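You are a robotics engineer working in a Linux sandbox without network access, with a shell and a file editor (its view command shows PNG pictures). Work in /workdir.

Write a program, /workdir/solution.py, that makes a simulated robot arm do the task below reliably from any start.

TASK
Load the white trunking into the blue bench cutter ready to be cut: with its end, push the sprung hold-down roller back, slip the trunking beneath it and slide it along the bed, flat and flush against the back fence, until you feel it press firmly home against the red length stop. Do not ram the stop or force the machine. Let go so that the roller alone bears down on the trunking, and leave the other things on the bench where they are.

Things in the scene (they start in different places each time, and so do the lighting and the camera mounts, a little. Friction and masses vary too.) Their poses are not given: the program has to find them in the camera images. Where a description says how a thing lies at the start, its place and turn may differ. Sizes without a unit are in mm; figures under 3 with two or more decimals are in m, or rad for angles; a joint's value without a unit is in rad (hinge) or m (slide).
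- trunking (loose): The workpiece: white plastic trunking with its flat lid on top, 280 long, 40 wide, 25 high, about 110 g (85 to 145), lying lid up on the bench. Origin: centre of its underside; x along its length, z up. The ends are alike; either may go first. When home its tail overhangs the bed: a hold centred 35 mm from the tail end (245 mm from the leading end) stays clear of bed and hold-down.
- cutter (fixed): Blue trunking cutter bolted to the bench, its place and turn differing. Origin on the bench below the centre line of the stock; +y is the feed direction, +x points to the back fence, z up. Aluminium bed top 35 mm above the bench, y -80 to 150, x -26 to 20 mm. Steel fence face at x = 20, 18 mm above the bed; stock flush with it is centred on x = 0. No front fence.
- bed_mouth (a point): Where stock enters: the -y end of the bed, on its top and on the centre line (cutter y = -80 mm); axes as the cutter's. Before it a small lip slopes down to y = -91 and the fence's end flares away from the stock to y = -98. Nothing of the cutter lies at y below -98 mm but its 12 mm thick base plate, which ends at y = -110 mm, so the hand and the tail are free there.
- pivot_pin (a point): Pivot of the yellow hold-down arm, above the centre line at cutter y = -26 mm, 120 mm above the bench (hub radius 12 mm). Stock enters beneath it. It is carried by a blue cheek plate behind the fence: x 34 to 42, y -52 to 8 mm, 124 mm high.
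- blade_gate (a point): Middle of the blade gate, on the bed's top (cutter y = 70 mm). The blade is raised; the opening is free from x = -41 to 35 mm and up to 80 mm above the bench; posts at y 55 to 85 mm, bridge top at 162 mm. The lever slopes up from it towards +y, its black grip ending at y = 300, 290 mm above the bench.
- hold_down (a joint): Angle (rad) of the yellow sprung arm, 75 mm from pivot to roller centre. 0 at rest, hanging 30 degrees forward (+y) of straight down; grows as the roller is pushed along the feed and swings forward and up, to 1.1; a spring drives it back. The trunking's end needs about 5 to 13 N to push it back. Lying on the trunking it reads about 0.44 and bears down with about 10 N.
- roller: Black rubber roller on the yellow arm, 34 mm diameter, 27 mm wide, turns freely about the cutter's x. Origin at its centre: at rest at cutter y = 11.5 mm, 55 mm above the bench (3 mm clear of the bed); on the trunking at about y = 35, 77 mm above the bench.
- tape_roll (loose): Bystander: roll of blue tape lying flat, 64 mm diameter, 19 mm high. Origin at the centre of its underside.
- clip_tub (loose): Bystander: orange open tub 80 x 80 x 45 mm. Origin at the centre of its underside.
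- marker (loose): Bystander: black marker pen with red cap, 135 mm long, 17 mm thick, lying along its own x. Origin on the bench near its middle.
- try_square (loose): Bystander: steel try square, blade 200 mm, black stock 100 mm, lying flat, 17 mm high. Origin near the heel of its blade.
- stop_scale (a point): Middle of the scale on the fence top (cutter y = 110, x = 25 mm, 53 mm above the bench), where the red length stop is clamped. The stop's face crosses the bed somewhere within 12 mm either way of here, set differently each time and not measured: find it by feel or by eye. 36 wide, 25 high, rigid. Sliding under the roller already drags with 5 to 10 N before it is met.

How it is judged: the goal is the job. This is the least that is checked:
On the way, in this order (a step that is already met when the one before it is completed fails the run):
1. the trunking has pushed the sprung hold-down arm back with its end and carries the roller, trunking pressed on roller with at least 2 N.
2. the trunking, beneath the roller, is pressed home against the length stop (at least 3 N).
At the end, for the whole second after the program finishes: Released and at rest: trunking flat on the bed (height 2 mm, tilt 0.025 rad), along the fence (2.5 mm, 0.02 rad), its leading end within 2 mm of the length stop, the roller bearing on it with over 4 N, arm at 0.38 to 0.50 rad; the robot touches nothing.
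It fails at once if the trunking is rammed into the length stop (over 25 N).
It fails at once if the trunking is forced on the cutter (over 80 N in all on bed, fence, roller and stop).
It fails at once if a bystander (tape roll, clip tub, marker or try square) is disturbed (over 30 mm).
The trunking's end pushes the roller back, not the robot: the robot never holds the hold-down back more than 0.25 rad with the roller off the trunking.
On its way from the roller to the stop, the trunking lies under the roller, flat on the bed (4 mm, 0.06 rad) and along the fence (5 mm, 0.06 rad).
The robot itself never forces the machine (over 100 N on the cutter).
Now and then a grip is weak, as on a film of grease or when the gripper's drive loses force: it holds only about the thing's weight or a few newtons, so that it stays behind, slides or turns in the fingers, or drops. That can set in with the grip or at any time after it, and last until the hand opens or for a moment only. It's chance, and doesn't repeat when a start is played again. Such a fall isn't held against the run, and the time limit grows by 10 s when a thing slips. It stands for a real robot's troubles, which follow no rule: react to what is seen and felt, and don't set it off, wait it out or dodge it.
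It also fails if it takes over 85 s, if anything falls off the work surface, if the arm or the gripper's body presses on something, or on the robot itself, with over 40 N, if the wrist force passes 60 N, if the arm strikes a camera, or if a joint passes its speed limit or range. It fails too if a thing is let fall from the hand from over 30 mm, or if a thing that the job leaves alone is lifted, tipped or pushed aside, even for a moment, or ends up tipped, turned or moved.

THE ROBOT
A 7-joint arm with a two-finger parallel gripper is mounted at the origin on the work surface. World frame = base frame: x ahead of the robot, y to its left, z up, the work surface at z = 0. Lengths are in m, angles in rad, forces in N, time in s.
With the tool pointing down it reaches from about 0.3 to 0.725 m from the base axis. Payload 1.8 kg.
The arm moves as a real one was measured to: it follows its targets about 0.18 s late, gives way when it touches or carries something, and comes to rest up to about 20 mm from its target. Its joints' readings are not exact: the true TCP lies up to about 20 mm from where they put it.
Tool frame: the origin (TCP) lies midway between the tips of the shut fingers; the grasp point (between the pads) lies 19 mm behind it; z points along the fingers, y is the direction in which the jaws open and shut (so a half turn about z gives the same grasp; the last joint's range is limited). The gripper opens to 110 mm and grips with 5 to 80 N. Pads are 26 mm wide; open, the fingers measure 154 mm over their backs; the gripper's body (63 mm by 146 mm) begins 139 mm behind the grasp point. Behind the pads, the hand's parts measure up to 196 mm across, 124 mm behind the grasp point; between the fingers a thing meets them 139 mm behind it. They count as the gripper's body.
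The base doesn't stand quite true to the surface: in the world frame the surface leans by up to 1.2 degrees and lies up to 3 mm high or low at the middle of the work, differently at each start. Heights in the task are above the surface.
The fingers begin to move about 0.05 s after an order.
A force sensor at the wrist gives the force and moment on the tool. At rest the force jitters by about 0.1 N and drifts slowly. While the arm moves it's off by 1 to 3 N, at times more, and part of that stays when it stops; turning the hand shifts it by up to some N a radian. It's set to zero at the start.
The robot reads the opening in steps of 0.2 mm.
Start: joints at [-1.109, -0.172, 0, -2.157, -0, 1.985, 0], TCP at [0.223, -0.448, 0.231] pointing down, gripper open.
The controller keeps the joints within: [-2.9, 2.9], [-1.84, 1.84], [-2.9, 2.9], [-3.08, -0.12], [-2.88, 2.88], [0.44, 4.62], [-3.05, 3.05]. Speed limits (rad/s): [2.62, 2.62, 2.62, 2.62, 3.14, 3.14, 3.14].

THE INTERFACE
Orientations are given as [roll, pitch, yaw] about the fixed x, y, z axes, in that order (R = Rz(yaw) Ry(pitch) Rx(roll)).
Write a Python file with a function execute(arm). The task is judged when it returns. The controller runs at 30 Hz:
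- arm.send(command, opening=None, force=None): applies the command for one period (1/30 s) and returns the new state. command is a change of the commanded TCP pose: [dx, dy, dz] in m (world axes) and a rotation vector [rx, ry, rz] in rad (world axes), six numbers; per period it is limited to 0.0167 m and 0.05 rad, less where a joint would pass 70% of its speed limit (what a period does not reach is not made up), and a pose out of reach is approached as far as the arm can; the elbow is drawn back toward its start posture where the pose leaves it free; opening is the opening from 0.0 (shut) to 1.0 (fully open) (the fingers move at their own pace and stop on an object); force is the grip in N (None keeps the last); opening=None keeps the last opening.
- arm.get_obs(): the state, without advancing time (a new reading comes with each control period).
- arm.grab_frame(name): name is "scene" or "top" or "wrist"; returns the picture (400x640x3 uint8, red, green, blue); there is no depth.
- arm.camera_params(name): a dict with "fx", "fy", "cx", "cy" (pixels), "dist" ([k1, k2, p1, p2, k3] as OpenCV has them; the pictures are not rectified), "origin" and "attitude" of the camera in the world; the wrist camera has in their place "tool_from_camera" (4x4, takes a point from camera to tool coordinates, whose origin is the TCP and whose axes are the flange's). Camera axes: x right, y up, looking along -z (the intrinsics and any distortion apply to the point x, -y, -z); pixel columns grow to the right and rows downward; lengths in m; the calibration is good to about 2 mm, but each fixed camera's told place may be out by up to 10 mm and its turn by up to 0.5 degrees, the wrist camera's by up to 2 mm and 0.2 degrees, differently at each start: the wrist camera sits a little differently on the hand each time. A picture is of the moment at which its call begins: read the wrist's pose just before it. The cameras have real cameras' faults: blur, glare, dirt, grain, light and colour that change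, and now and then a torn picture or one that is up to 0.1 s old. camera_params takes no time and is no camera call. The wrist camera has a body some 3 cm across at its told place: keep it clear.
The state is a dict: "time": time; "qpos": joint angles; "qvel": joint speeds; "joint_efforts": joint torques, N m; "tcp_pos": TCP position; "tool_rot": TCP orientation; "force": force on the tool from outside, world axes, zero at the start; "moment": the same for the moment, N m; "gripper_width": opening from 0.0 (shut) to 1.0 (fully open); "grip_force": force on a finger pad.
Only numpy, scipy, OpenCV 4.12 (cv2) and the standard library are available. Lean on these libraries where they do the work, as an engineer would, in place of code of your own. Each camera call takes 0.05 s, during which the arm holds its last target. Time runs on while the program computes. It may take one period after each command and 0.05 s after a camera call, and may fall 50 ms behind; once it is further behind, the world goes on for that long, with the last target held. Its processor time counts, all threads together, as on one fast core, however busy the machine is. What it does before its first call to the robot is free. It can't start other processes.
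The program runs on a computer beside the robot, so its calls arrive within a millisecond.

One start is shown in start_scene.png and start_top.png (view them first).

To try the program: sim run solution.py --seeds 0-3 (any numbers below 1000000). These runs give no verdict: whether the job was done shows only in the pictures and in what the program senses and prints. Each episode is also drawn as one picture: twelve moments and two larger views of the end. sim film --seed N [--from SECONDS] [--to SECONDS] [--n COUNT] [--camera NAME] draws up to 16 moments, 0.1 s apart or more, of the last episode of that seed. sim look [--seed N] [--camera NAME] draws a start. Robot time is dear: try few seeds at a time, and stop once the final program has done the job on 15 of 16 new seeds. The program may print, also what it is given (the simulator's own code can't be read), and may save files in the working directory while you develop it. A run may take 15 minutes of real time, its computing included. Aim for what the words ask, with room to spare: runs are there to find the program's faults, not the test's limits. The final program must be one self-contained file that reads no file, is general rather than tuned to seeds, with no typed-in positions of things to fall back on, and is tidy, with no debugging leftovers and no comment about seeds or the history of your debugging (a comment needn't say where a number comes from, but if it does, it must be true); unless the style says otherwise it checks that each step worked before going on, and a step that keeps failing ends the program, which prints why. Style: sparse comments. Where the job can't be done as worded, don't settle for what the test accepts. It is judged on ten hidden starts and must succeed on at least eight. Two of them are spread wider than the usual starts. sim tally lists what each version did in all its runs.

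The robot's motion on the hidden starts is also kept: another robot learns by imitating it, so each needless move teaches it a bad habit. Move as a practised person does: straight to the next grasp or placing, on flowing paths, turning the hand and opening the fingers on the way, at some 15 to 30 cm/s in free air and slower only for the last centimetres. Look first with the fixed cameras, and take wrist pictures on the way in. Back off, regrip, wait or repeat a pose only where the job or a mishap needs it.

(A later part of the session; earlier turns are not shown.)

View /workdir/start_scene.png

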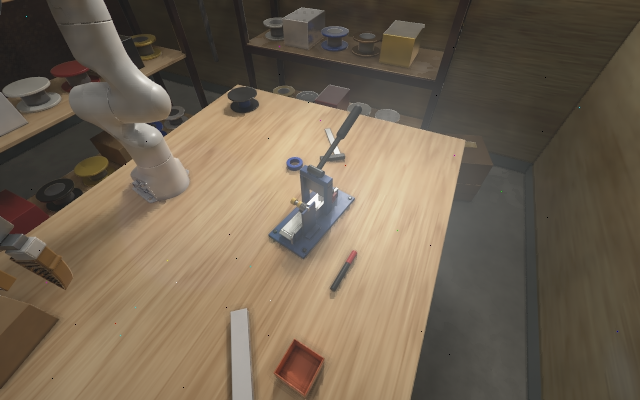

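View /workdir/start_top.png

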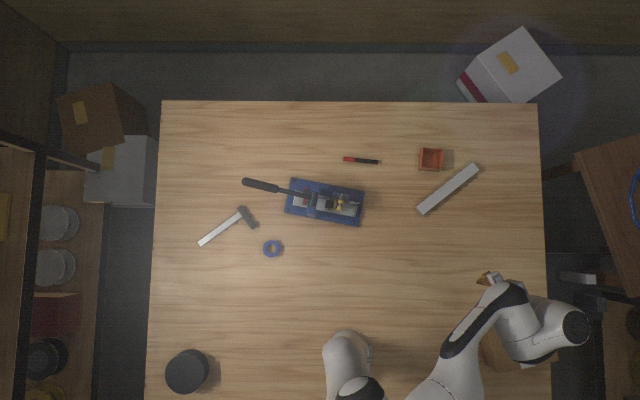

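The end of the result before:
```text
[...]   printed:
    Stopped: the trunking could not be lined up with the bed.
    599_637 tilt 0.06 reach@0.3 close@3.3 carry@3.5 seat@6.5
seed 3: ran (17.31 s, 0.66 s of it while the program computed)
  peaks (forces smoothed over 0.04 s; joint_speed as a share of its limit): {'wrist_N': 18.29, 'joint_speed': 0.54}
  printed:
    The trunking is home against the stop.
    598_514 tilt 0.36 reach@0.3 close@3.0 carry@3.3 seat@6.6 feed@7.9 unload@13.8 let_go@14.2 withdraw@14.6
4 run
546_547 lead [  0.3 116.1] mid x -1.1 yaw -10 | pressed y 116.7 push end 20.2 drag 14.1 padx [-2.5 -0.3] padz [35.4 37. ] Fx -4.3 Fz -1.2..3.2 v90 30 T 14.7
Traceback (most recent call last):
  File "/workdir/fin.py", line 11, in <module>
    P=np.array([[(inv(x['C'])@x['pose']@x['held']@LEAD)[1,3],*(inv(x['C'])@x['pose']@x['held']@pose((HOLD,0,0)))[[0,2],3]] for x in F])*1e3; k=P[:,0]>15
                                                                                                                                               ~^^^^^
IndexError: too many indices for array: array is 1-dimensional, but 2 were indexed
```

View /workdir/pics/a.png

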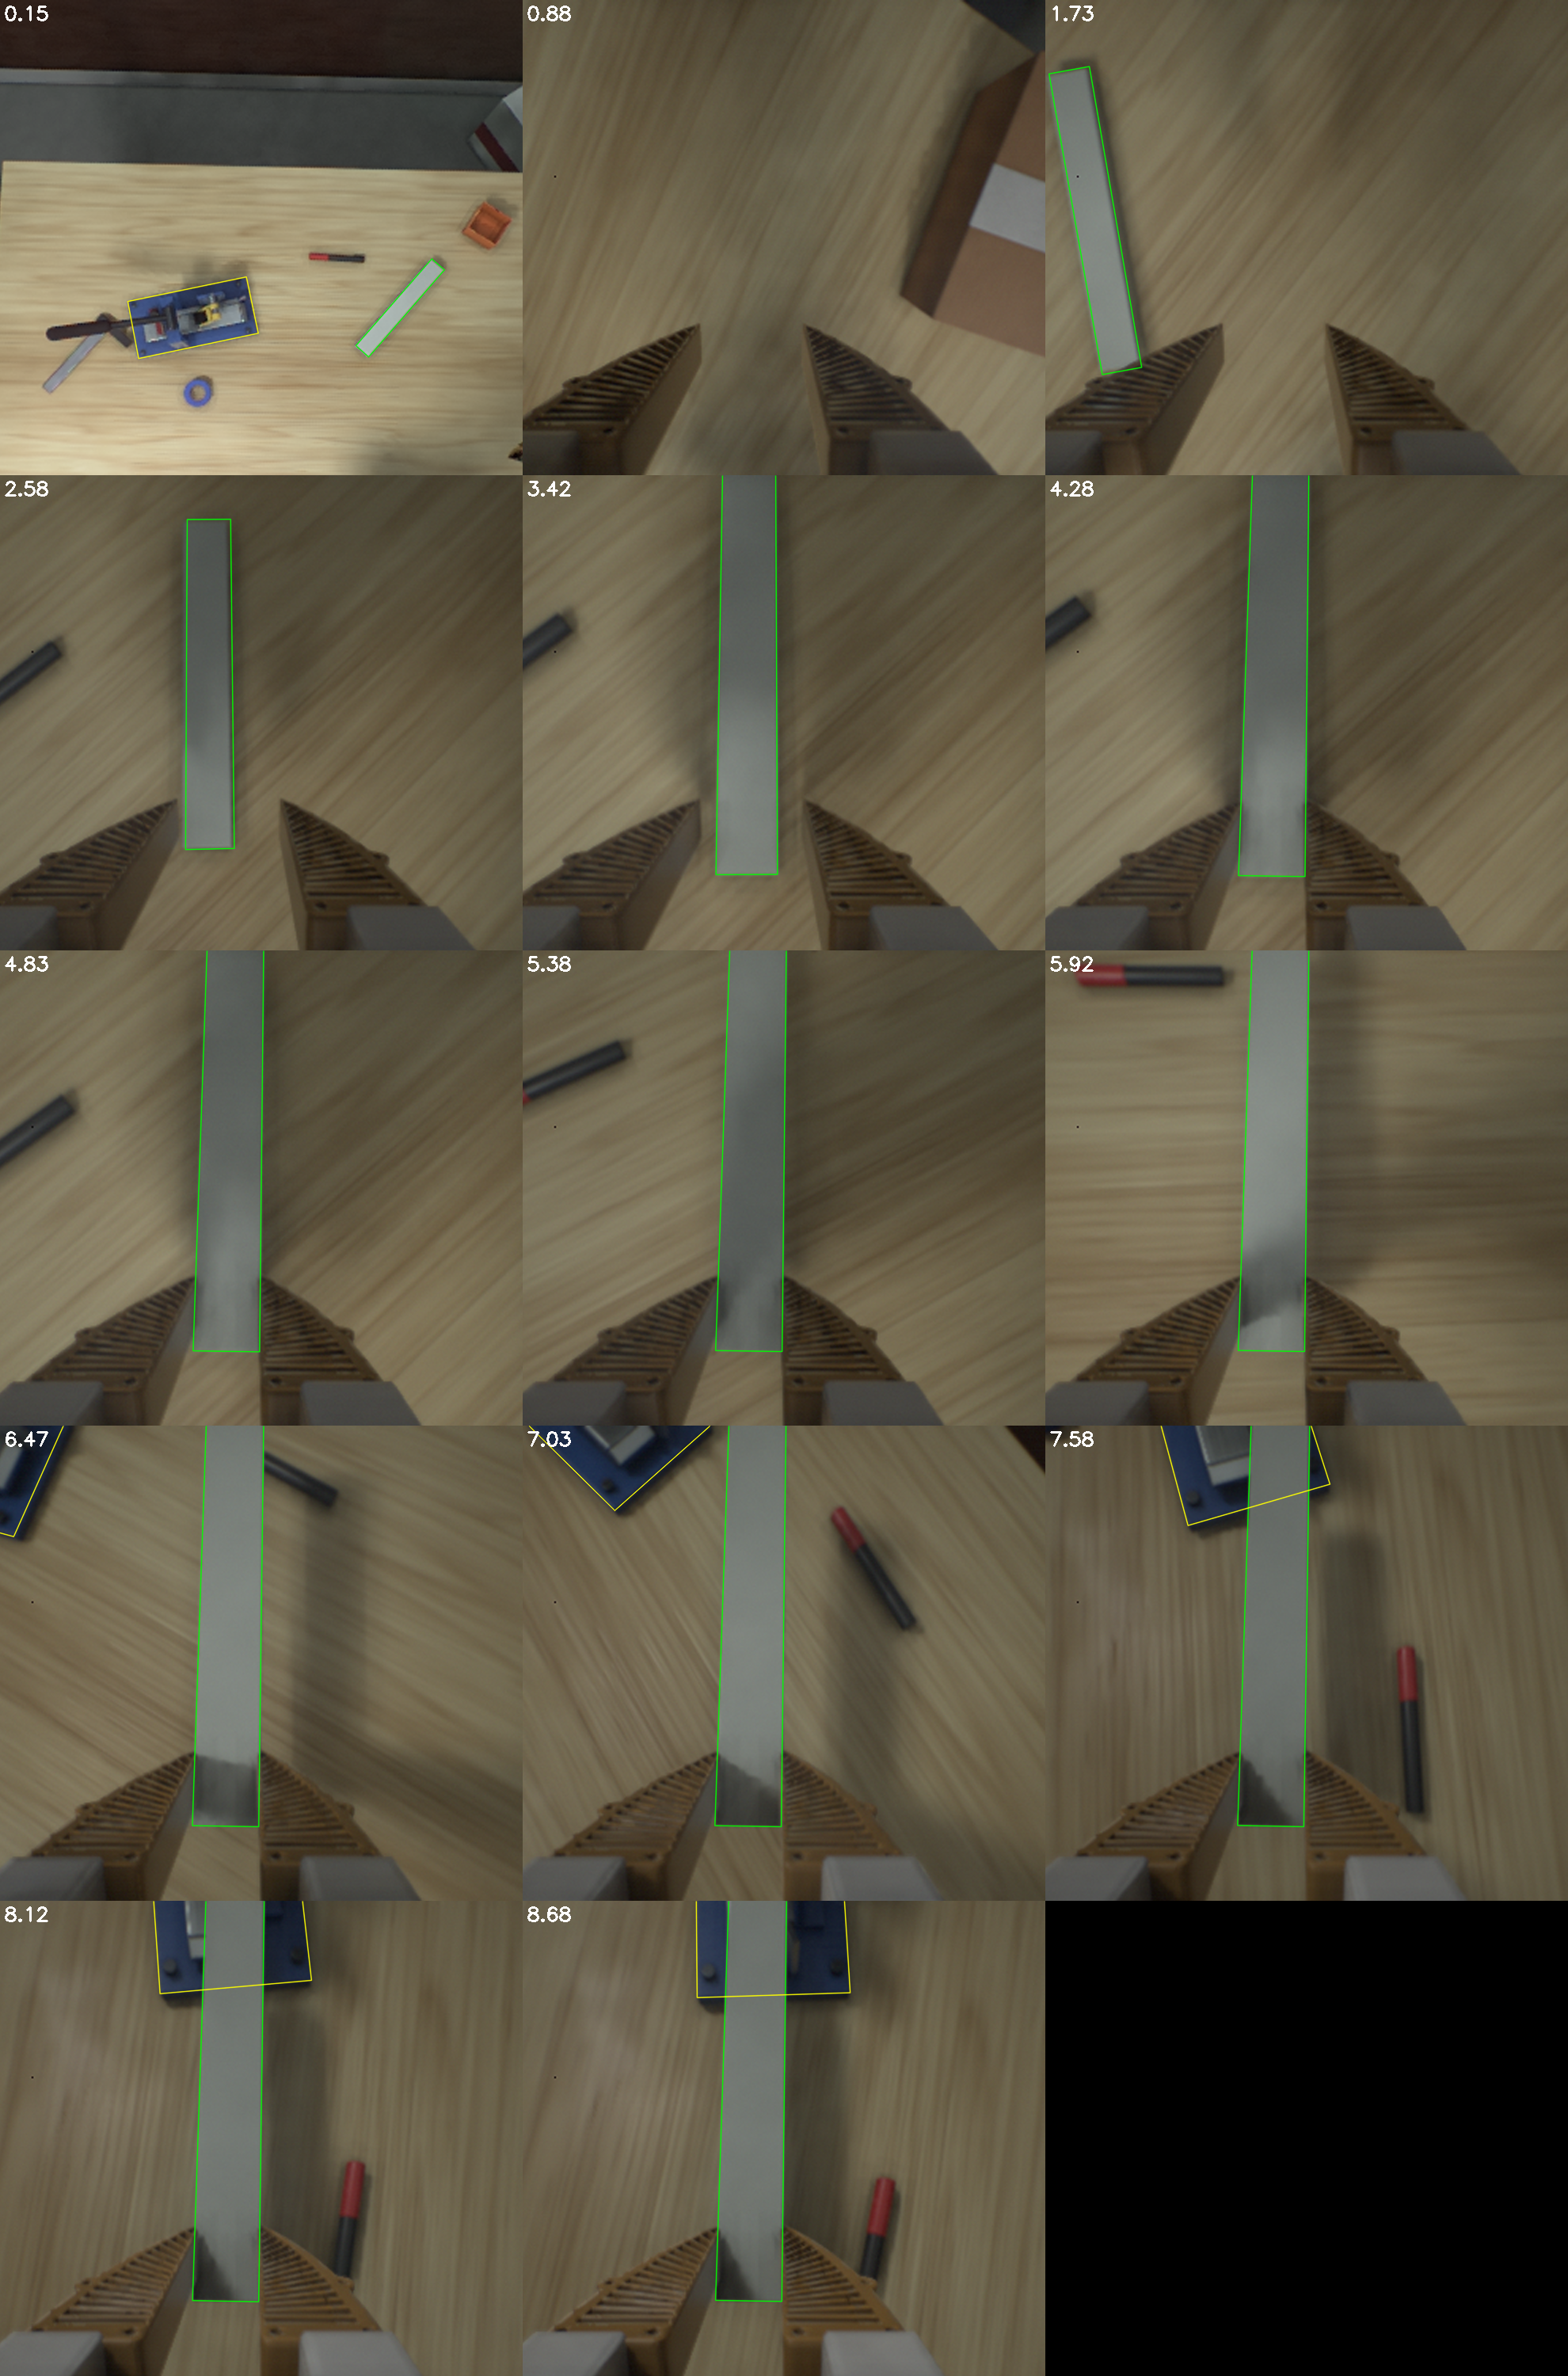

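```bash
cd /workdir; python3 an.py 552_742 l 6.5 14 8 | cut -c1-135;  python3 an.py 599_637 l 5.5 10 8| cut -c1-135; python3 an.py 599_637 v 2.2 8.5 4; python3 - <<'E'
import pickle,numpy as np
np.set_printoptions(precision=2,suppress=True)
for t in ('552_742','599_637'):
    L=pickle.load(open(f'd/run_{t}.pkl','rb'))['L']
    for l in L[::25]: print(l['ph'],l['o']['qpos'])
E
```

View /workdir/pics/a.png

```text
t ph | lead xyz, rot(pitch,roll,yaw) | err goal | trim | F | M
 6.58 carry    31.4 -309.3   83.2    76  -17-1223 |   -21   17    2   35  -38 -361 |   -6   2  13  -6 -20  77 |   -0.6   1.5  -1.0 |  -
 6.94 carry    32.2 -265.0   66.3    -6   -8 -984 |   -57   -5   -2  -24   -4 -478 |   -5   1  13  -8 -14 125 |   -1.8   2.0  -1.5 |  -
 7.31 carry    28.5 -183.2   71.3   -43   -8 -608 |   -57  -18    9  -51   -4 -389 |   -4   1  12  -3 -15 146 |   -2.3   0.7  -1.1 |  -
 7.67 carry    32.4  -97.8   83.4    -1  -10 -309 |   -25   -0    7   -4  -13 -272 |   -3   0  12   0 -14 163 |   -0.2   1.4  -1.4 |  -
 8.04 seat     28.3  -80.2   80.6     9  -16 -181 |   -10    7    4    9  -16 -181 |   -2  -4  10   0  -6 200 |   -0.9  -0.1  -0.3 |  -
 8.41 seat     25.3  -84.2   71.8     6  -13 -152 |    -7  -10    5    6  -13 -151 |    4  -3   9  -4  13 200 |    0.4  -0.3  -0.0 |  -
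 8.78 seat     25.0  -74.3   59.6    -5   -1 -129 |    -2    0   -3   -5   -1 -130 |    7  -3  11  -4  23 201 |    0.1  -0.1   0.0 |  -
 9.14 seat     27.1  -76.4   63.3    -7    6 -129 |     0   -2    1   -6    6 -130 |    7  -2  12   1  22 201 |   -0.1  -0.1   0.4 |  -
 9.51 seat     29.1  -74.1   62.6    -1    7 -129 |     2   -0   -1   -1    7 -130 |    5  -1  11   5  18 201 |    0.1  -0.0  -0.0 |  -
 9.88 seat     29.4  -75.0   64.9     3    3 -131 |     2   -1    0    3    3 -131 |    3  -1  12   3  17 201 |   -0.1  -0.0  -0.1 |  -
10.24 seat     29.7  -76.4   65.7     2    2 -134 |     2   -2    1    2    2 -134 |    1   1  11  -1  19 201 |    0.1  -0.0   0.0 |  -
10.61 seat     28.0  -74.0   63.7    -0    5 -133 |     0    0    0   -0    5 -133 |   -1   2  10  -2  20 201 |    0.2   0.0  -0.3 |  -
10.97 seat     27.2  -74.1   63.1    -2    4 -133 |    -0    0   -0   -2    4 -133 |   -0   2  10  -1  19 201 |    0.1  -0.1   0.1 |  -
11.34 seat     26.7  -73.5   62.9    -2    4 -132 |    -1    1   -0   -2    4 -133 |    0   2  11  -0  19 201 |   -0.1   0.0  -0.1 |  -
11.71 seat     26.2  -73.1   62.8    -1    4 -132 |    -1    1   -1   -1    4 -132 |    1   1  11   1  18 201 |   -0.0  -0.0  -0.1 |  -
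12.07 seat     25.9  -73.2   62.9    -1    4 -131 |    -1    1   -1   -1    4 -131 |    2  -0  12   2  17 201 |   -0.1   0.1  -0.0 |  -
12.44 seat     25.5  -73.2   63.0    -1    4 -130 |    -1    1   -0   -1    4 -130 |    4  -1  12   3  17 201 |   -0.1  -0.1   0.2 |  -
12.81 seat     26.4  -74.2   64.0     0    3 -130 |    -0   -0    0    0    3 -130 |    4  -1  12   3  16 201 |   -0.0   0.1  -0.2 |  -
13.18 seat     27.0  -74.1   64.0     1    3 -130 |     0   -0   -0    1    3 -130 |    4  -1  12   2  17 201 |   -0.1  -0.0   0.0 |  -
13.54 seat     27.3  -73.8   63.7     0    3 -130 |     0    0   -0    0    3 -130 |    4  -1  12   2  17 201 |    0.0   0.1  -0.0 |  -
13.91 seat     27.0  -73.8   63.5    -1    4 -130 |     0    0   -0   -1    4 -130 |    4  -1  12   3  17 201 |   -0.0  -0.0  -0.0 |  -
t ph | lead xyz, rot(pitch,roll,yaw) | err goal | trim | F | M
 5.53 carry    91.2 -142.6   84.2    14  -16 -748 |   -20    3    4    6  -18 -194 |    3  -1   6  -7   1   2 |   -1.1   0.8  -1.0 |  -
 5.90 carry    50.0  -97.9   81.3    10  -10 -378 |   -14    2    3    7  -12 -145 |    3  -1   5  -7   3   1 |   -0.1   0.1  -1.0 |  -
 6.27 carry    14.6  -86.5   77.6     5   -6 -121 |    -7   -0    1    5   -6  -86 |    2  -1   5  -9   5  -1 |   -0.3  -0.4  -1.3 |  -
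 6.63 seat      2.0  -85.8   75.9     5   -3  -26 |     1   -2    0    5   -3  -26 |    1  -1   5 -11   8   2 |   -0.5  -0.1  -0.0 |  -
 7.00 seat     -3.4  -78.4   72.3     4    4   -5 |     0   -7    7    4    4   -5 |   -0   0   4 -13   8  13 |    0.2  -0.1  -0.1 |  -
 7.37 seat     -9.8  -69.6   66.0     6   16   14 |    -1    2    1    6   16   14 |    1  -2   3 -18  -6   2 |   -0.1  -0.3  -0.1 |  -
 7.73 seat     -6.8  -70.9   64.6     5    8   10 |     1    1   -0    5    8   10 |    1  -4   3 -24 -23 -14 |    0.1   0.0  -0.3 |  -
 8.10 seat     -3.5  -73.1   61.0     1    0   -2 |     1   -1   -3    1    0   -2 |    0  -3   5 -25 -26 -18 |    0.1   0.1   0.3 |  -
 8.47 seat     -3.0  -72.5   62.3     0   -2   -2 |     2   -1   -2    0   -2   -2 |   -1  -2   8 -25 -25 -15 |    0.4  -0.1  -0.0 |  -
 8.83 seat     -3.8  -71.6   64.3    -0   -4   -0 |     1    0    1   -0   -4   -0 |   -3  -2   8 -24 -21 -15 |   -0.0  -0.2   0.2 |  -
 9.20 seat     -4.4  -72.0   63.9    -1   -3   -0 |     1   -0    0   -1   -3   -0 |   -4  -2   7 -23 -16 -14 |   -0.1  -0.0  -0.1 |  -
 9.57 seat     -4.4  -72.0   63.9    -1   -3   -0 |     1   -0    0   -1   -3   -0 |   -4  -2   7 -22 -11 -14 |    0.1   0.0   0.1 |  -
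 9.93 seat     -4.5  -71.9   63.8    -1   -3   -0 |     1   -0    0   -1   -3   -0 |   -5  -1   7 -21  -7 -14 |    0.0  -0.1  -0.1 |  -
 2.27  T  -106.7   -4.6   75.9    61   -20 m 1.0 0.0 1.0 1.0 | C   590.7  101.9   41.0   -2   -6 -181 m 0.9 1.0 0.0 0.9
 2.55  T  -108.5   -3.1   49.5    59   -15 m 1.0 0.0 1.0 1.0 | C   590.9  102.8   41.0   -2   -7 -180 m 0.7 1.0 0.0 0.8
 2.83  T  -107.9   -1.3   26.2    57     3 m 1.0 0.0 1.0 1.0 | C   590.7  103.2   41.4   -2   -8 -180 m 0.7 0.0 0.0 0.6
 3.12  T  -108.1   -0.0   10.5    53     8 m 1.0 0.0 1.0 1.0 | C   590.1  102.2   40.2   -1   -6 -181 m 0.7 0.0 0.0 0.7
 3.43  T  -106.0   -1.1    6.7    40     2 m 1.0 0.0 1.0 1.0
 3.62  T  -106.1   -1.2    6.7    43     2 m 1.0 0.0 1.0 1.0 | C   591.9  103.3   42.6   -1   -6 -180 m 0.9 0.0 0.0 0.9
 3.80  T  -106.1   -1.2    6.7    45     1 m 1.0 0.0 1.0 1.0 | C   590.2  103.7   42.5   -0   -5 -181 m 0.8 0.0 0.0 0.8
 3.98  T  -106.0   -1.2    6.7    47     2 m 1.0 0.0 1.0 1.0 | C   590.7  103.3   42.2   -0   -5 -181 m 0.6 0.0 0.0 0.6
 4.17  T  -106.1   -1.2    6.7    46     1 m 1.0 0.0 1.0 1.0 | C   591.1  103.1   40.6   -2   -8 -180 m 0.8 1.0 0.0 0.7
 4.35  T  -105.9   -1.3    6.7    44     1 m 1.0 0.0 1.0 1.0 | C   591.3  102.1   41.5   -1   -8 -180 m 0.9 1.0 0.0 0.7
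 4.53  T  -105.9   -1.4    6.7    43     1 m 1.0 0.0 1.0 1.0 | C   591.6  101.5   40.9   -1   -6 -180 m 1.0 1.0 0.0 0.7
 4.72  T  -105.9   -1.4    6.7    42     1 m 1.0 0.0 1.0 1.0 | C   591.1  101.1   40.5   -2   -7 -180 m 0.9 0.0 0.0 0.8
 4.90  T  -105.9   -1.4    6.7    40     1 m 1.0 0.0 1.0 1.0 | C   592.8   99.8   39.8    1   -3 -179 m 0.9 0.0 0.0 1.0
 5.08  T  -105.9   -1.4    6.7    38     1 m 1.0 0.0 1.0 1.0 | C   592.2   99.1   39.3   -1   -5 -180 m 0.9 0.0 0.0 1.0
 5.27  T  -105.9   -1.4    6.7    37     1 m 1.0 0.0 1.0 1.0 | C   591.0   98.4   38.7   -3   -8 -181 m 1.0 0.0 0.0 1.0
 5.45  T  -105.9   -1.4    6.7    36     1 m 1.0 0.0 1.0 1.0 | C   591.2   97.3   38.0   -2   -6 -180 m 1.0 0.0 0.0 1.0
 5.63  T  -105.8   -1.3    6.7    31     1 m 1.0 0.0 1.0 1.0 | C   591.1   96.3   37.5   -3   -6 -180 m 0.9 0.0 0.0 1.0
 5.82  T  -106.1   -1.2    6.7    34     1 m 1.0 0.0 1.0 1.0 | C   591.9   95.3   36.9   -3   -7 -180 m 1.0 0.0 0.0 1.0
 6.00  T  -106.1   -1.1    6.7    36     1 m 1.0 0.0 1.0 1.0 | C   591.9   94.7   36.5   -4   -7 -179 m 1.0 0.0 0.0 1.0
 6.18  T  -106.1   -1.1    6.7    33     1 m 1.0 0.0 1.0 1.0 | C   592.0   94.3   36.1   -4   -8 -177 m 1.0 0.0 0.0 1.0
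 6.37  T  -106.0   -1.2    6.7    28     0 m 1.0 0.0 1.0 1.0 | C   587.6   94.3   36.2   -4  -11 -170 m 1.0 0.0 0.0 0.0
 6.55  T  -106.0   -1.2    6.7    25    -0 m 1.0 0.0 1.0 1.0 | C   591.6  101.5   40.9   -1   -6 -180 m 0.0 0.0 0.0 0.0
 6.73  T  -106.0   -1.2    6.7    25    -0 m 1.0 0.0 1.0 1.0 | C   591.6  101.5   40.9   -1   -6 -180 m 0.0 0.0 0.0 0.0
 6.92  T  -106.0   -1.2    6.7    23    -1 m 1.0 0.0 1.0 1.0 | C   591.6  101.5   40.9   -1   -6 -180 m 0.0 0.0 0.0 0.0
 7.10  T  -106.0   -1.2    6.7    22    -1 m 1.0 0.0 1.0 1.0 | C   589.2   94.5   36.8   -3   -8 -176 m 0.7 0.0 0.0 0.0
 7.28  T  -106.0   -1.2    6.7    23    -1 m 1.0 0.0 1.0 1.0 | C   589.1   94.6   36.9   -3   -8 -175 m 0.8 0.0 0.0 0.0
 7.47  T  -106.0   -1.2    6.7    23    -1 m 1.0 0.0 1.0 1.0 | C   589.8   94.5   37.0   -3   -7 -178 m 0.9 0.0 0.0 0.0
 7.65  T  -106.0   -1.2    6.7    22    -1 m 1.0 0.0 1.0 1.0 | C   591.7   94.7   37.2   -3   -4 -185 m 0.6 0.0 0.0 0.0
 7.83  T  -105.9   -1.2    6.7    21    -1 m 1.0 0.0 1.0 1.0 | C   589.7   94.7   37.0   -3   -7 -177 m 0.8 0.0 0.0 0.0
 8.02  T  -105.9   -1.2    6.7    22    -1 m 1.0 0.0 1.0 1.0 | C   589.9   94.7   37.0   -3   -7 -178 m 0.8 0.0 0.0 0.0
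 8.20  T  -106.0   -1.2    6.7    22    -1 m 1.0 0.0 1.0 1.0 | C   591.6  101.5   40.9   -1   -6 -180 m 0.0 0.0 0.0 0.0
 8.38  T  -106.0   -1.2    6.7    22    -1 m 1.0 0.0 1.0 1.0 | C   589.8   94.8   37.0   -3   -7 -177 m 0.8 0.0 0.0 0.0
reach [-1.11 -0.16 -0.   -2.16 -0.    1.99  0.  ]
reach [-0.97 -0.29  0.14 -2.41  0.02  2.22  0.11]
reach [-0.78 -0.24  0.44 -2.62 -0.11  2.7   0.51]
reach [-0.77  0.07  0.45 -2.55 -0.77  2.9   1.09]
carry [-0.58  0.15  0.26 -2.51 -0.94  2.93  1.25]
carry [-0.31 -0.16 -0.05 -2.78 -0.19  3.    0.19]
carry [ 0.76 -0.24 -1.37 -2.53  0.32  2.6  -1.52]
carry [ 1.89 -0.7  -2.05 -1.81 -0.32  2.1  -1.63]
seat [ 2.02 -0.87 -2.05 -1.64 -0.48  1.98 -1.65]
seat [ 2.   -0.93 -2.   -1.61 -0.54  1.94 -1.62]
seat [ 1.98 -0.95 -1.97 -1.62 -0.58  1.94 -1.59]
seat [ 1.97 -0.97 -1.95 -1.62 -0.6   1.93 -1.58]
seat [ 1.97 -0.98 -1.94 -1.61 -0.62  1.92 -1.57]
reach [-1.11 -0.16 -0.   -2.16  0.    1.99 -0.  ]
reach [-0.94 -0.39  0.12 -2.51  0.05  2.13 -0.  ]
reach [-0.63 -0.37  0.28 -2.83  0.15  2.53  0.02]
close [-0.63 -0.17  0.28 -2.85  0.11  2.76  0.08]
carry [-0.55 -0.36  0.19 -2.76  0.1   2.5  -0.09]
carry [-0.42 -0.03  0.04 -2.39  0.07  2.4  -1.14]
seat [-0.41  0.18  0.05 -2.12  0.04  2.3  -1.76]
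seat [-0.38  0.2   0.05 -2.13  0.02  2.33 -1.75]
seat [-0.38  0.19  0.04 -2.14  0.02  2.33 -1.74]
seat [-0.37  0.19  0.04 -2.14  0.02  2.33 -1.74]
seat [-0.37  0.19  0.03 -2.14  0.02  2.33 -1.74]
seat [-0.36  0.19  0.03 -2.14  0.02  2.33 -1.74]
```

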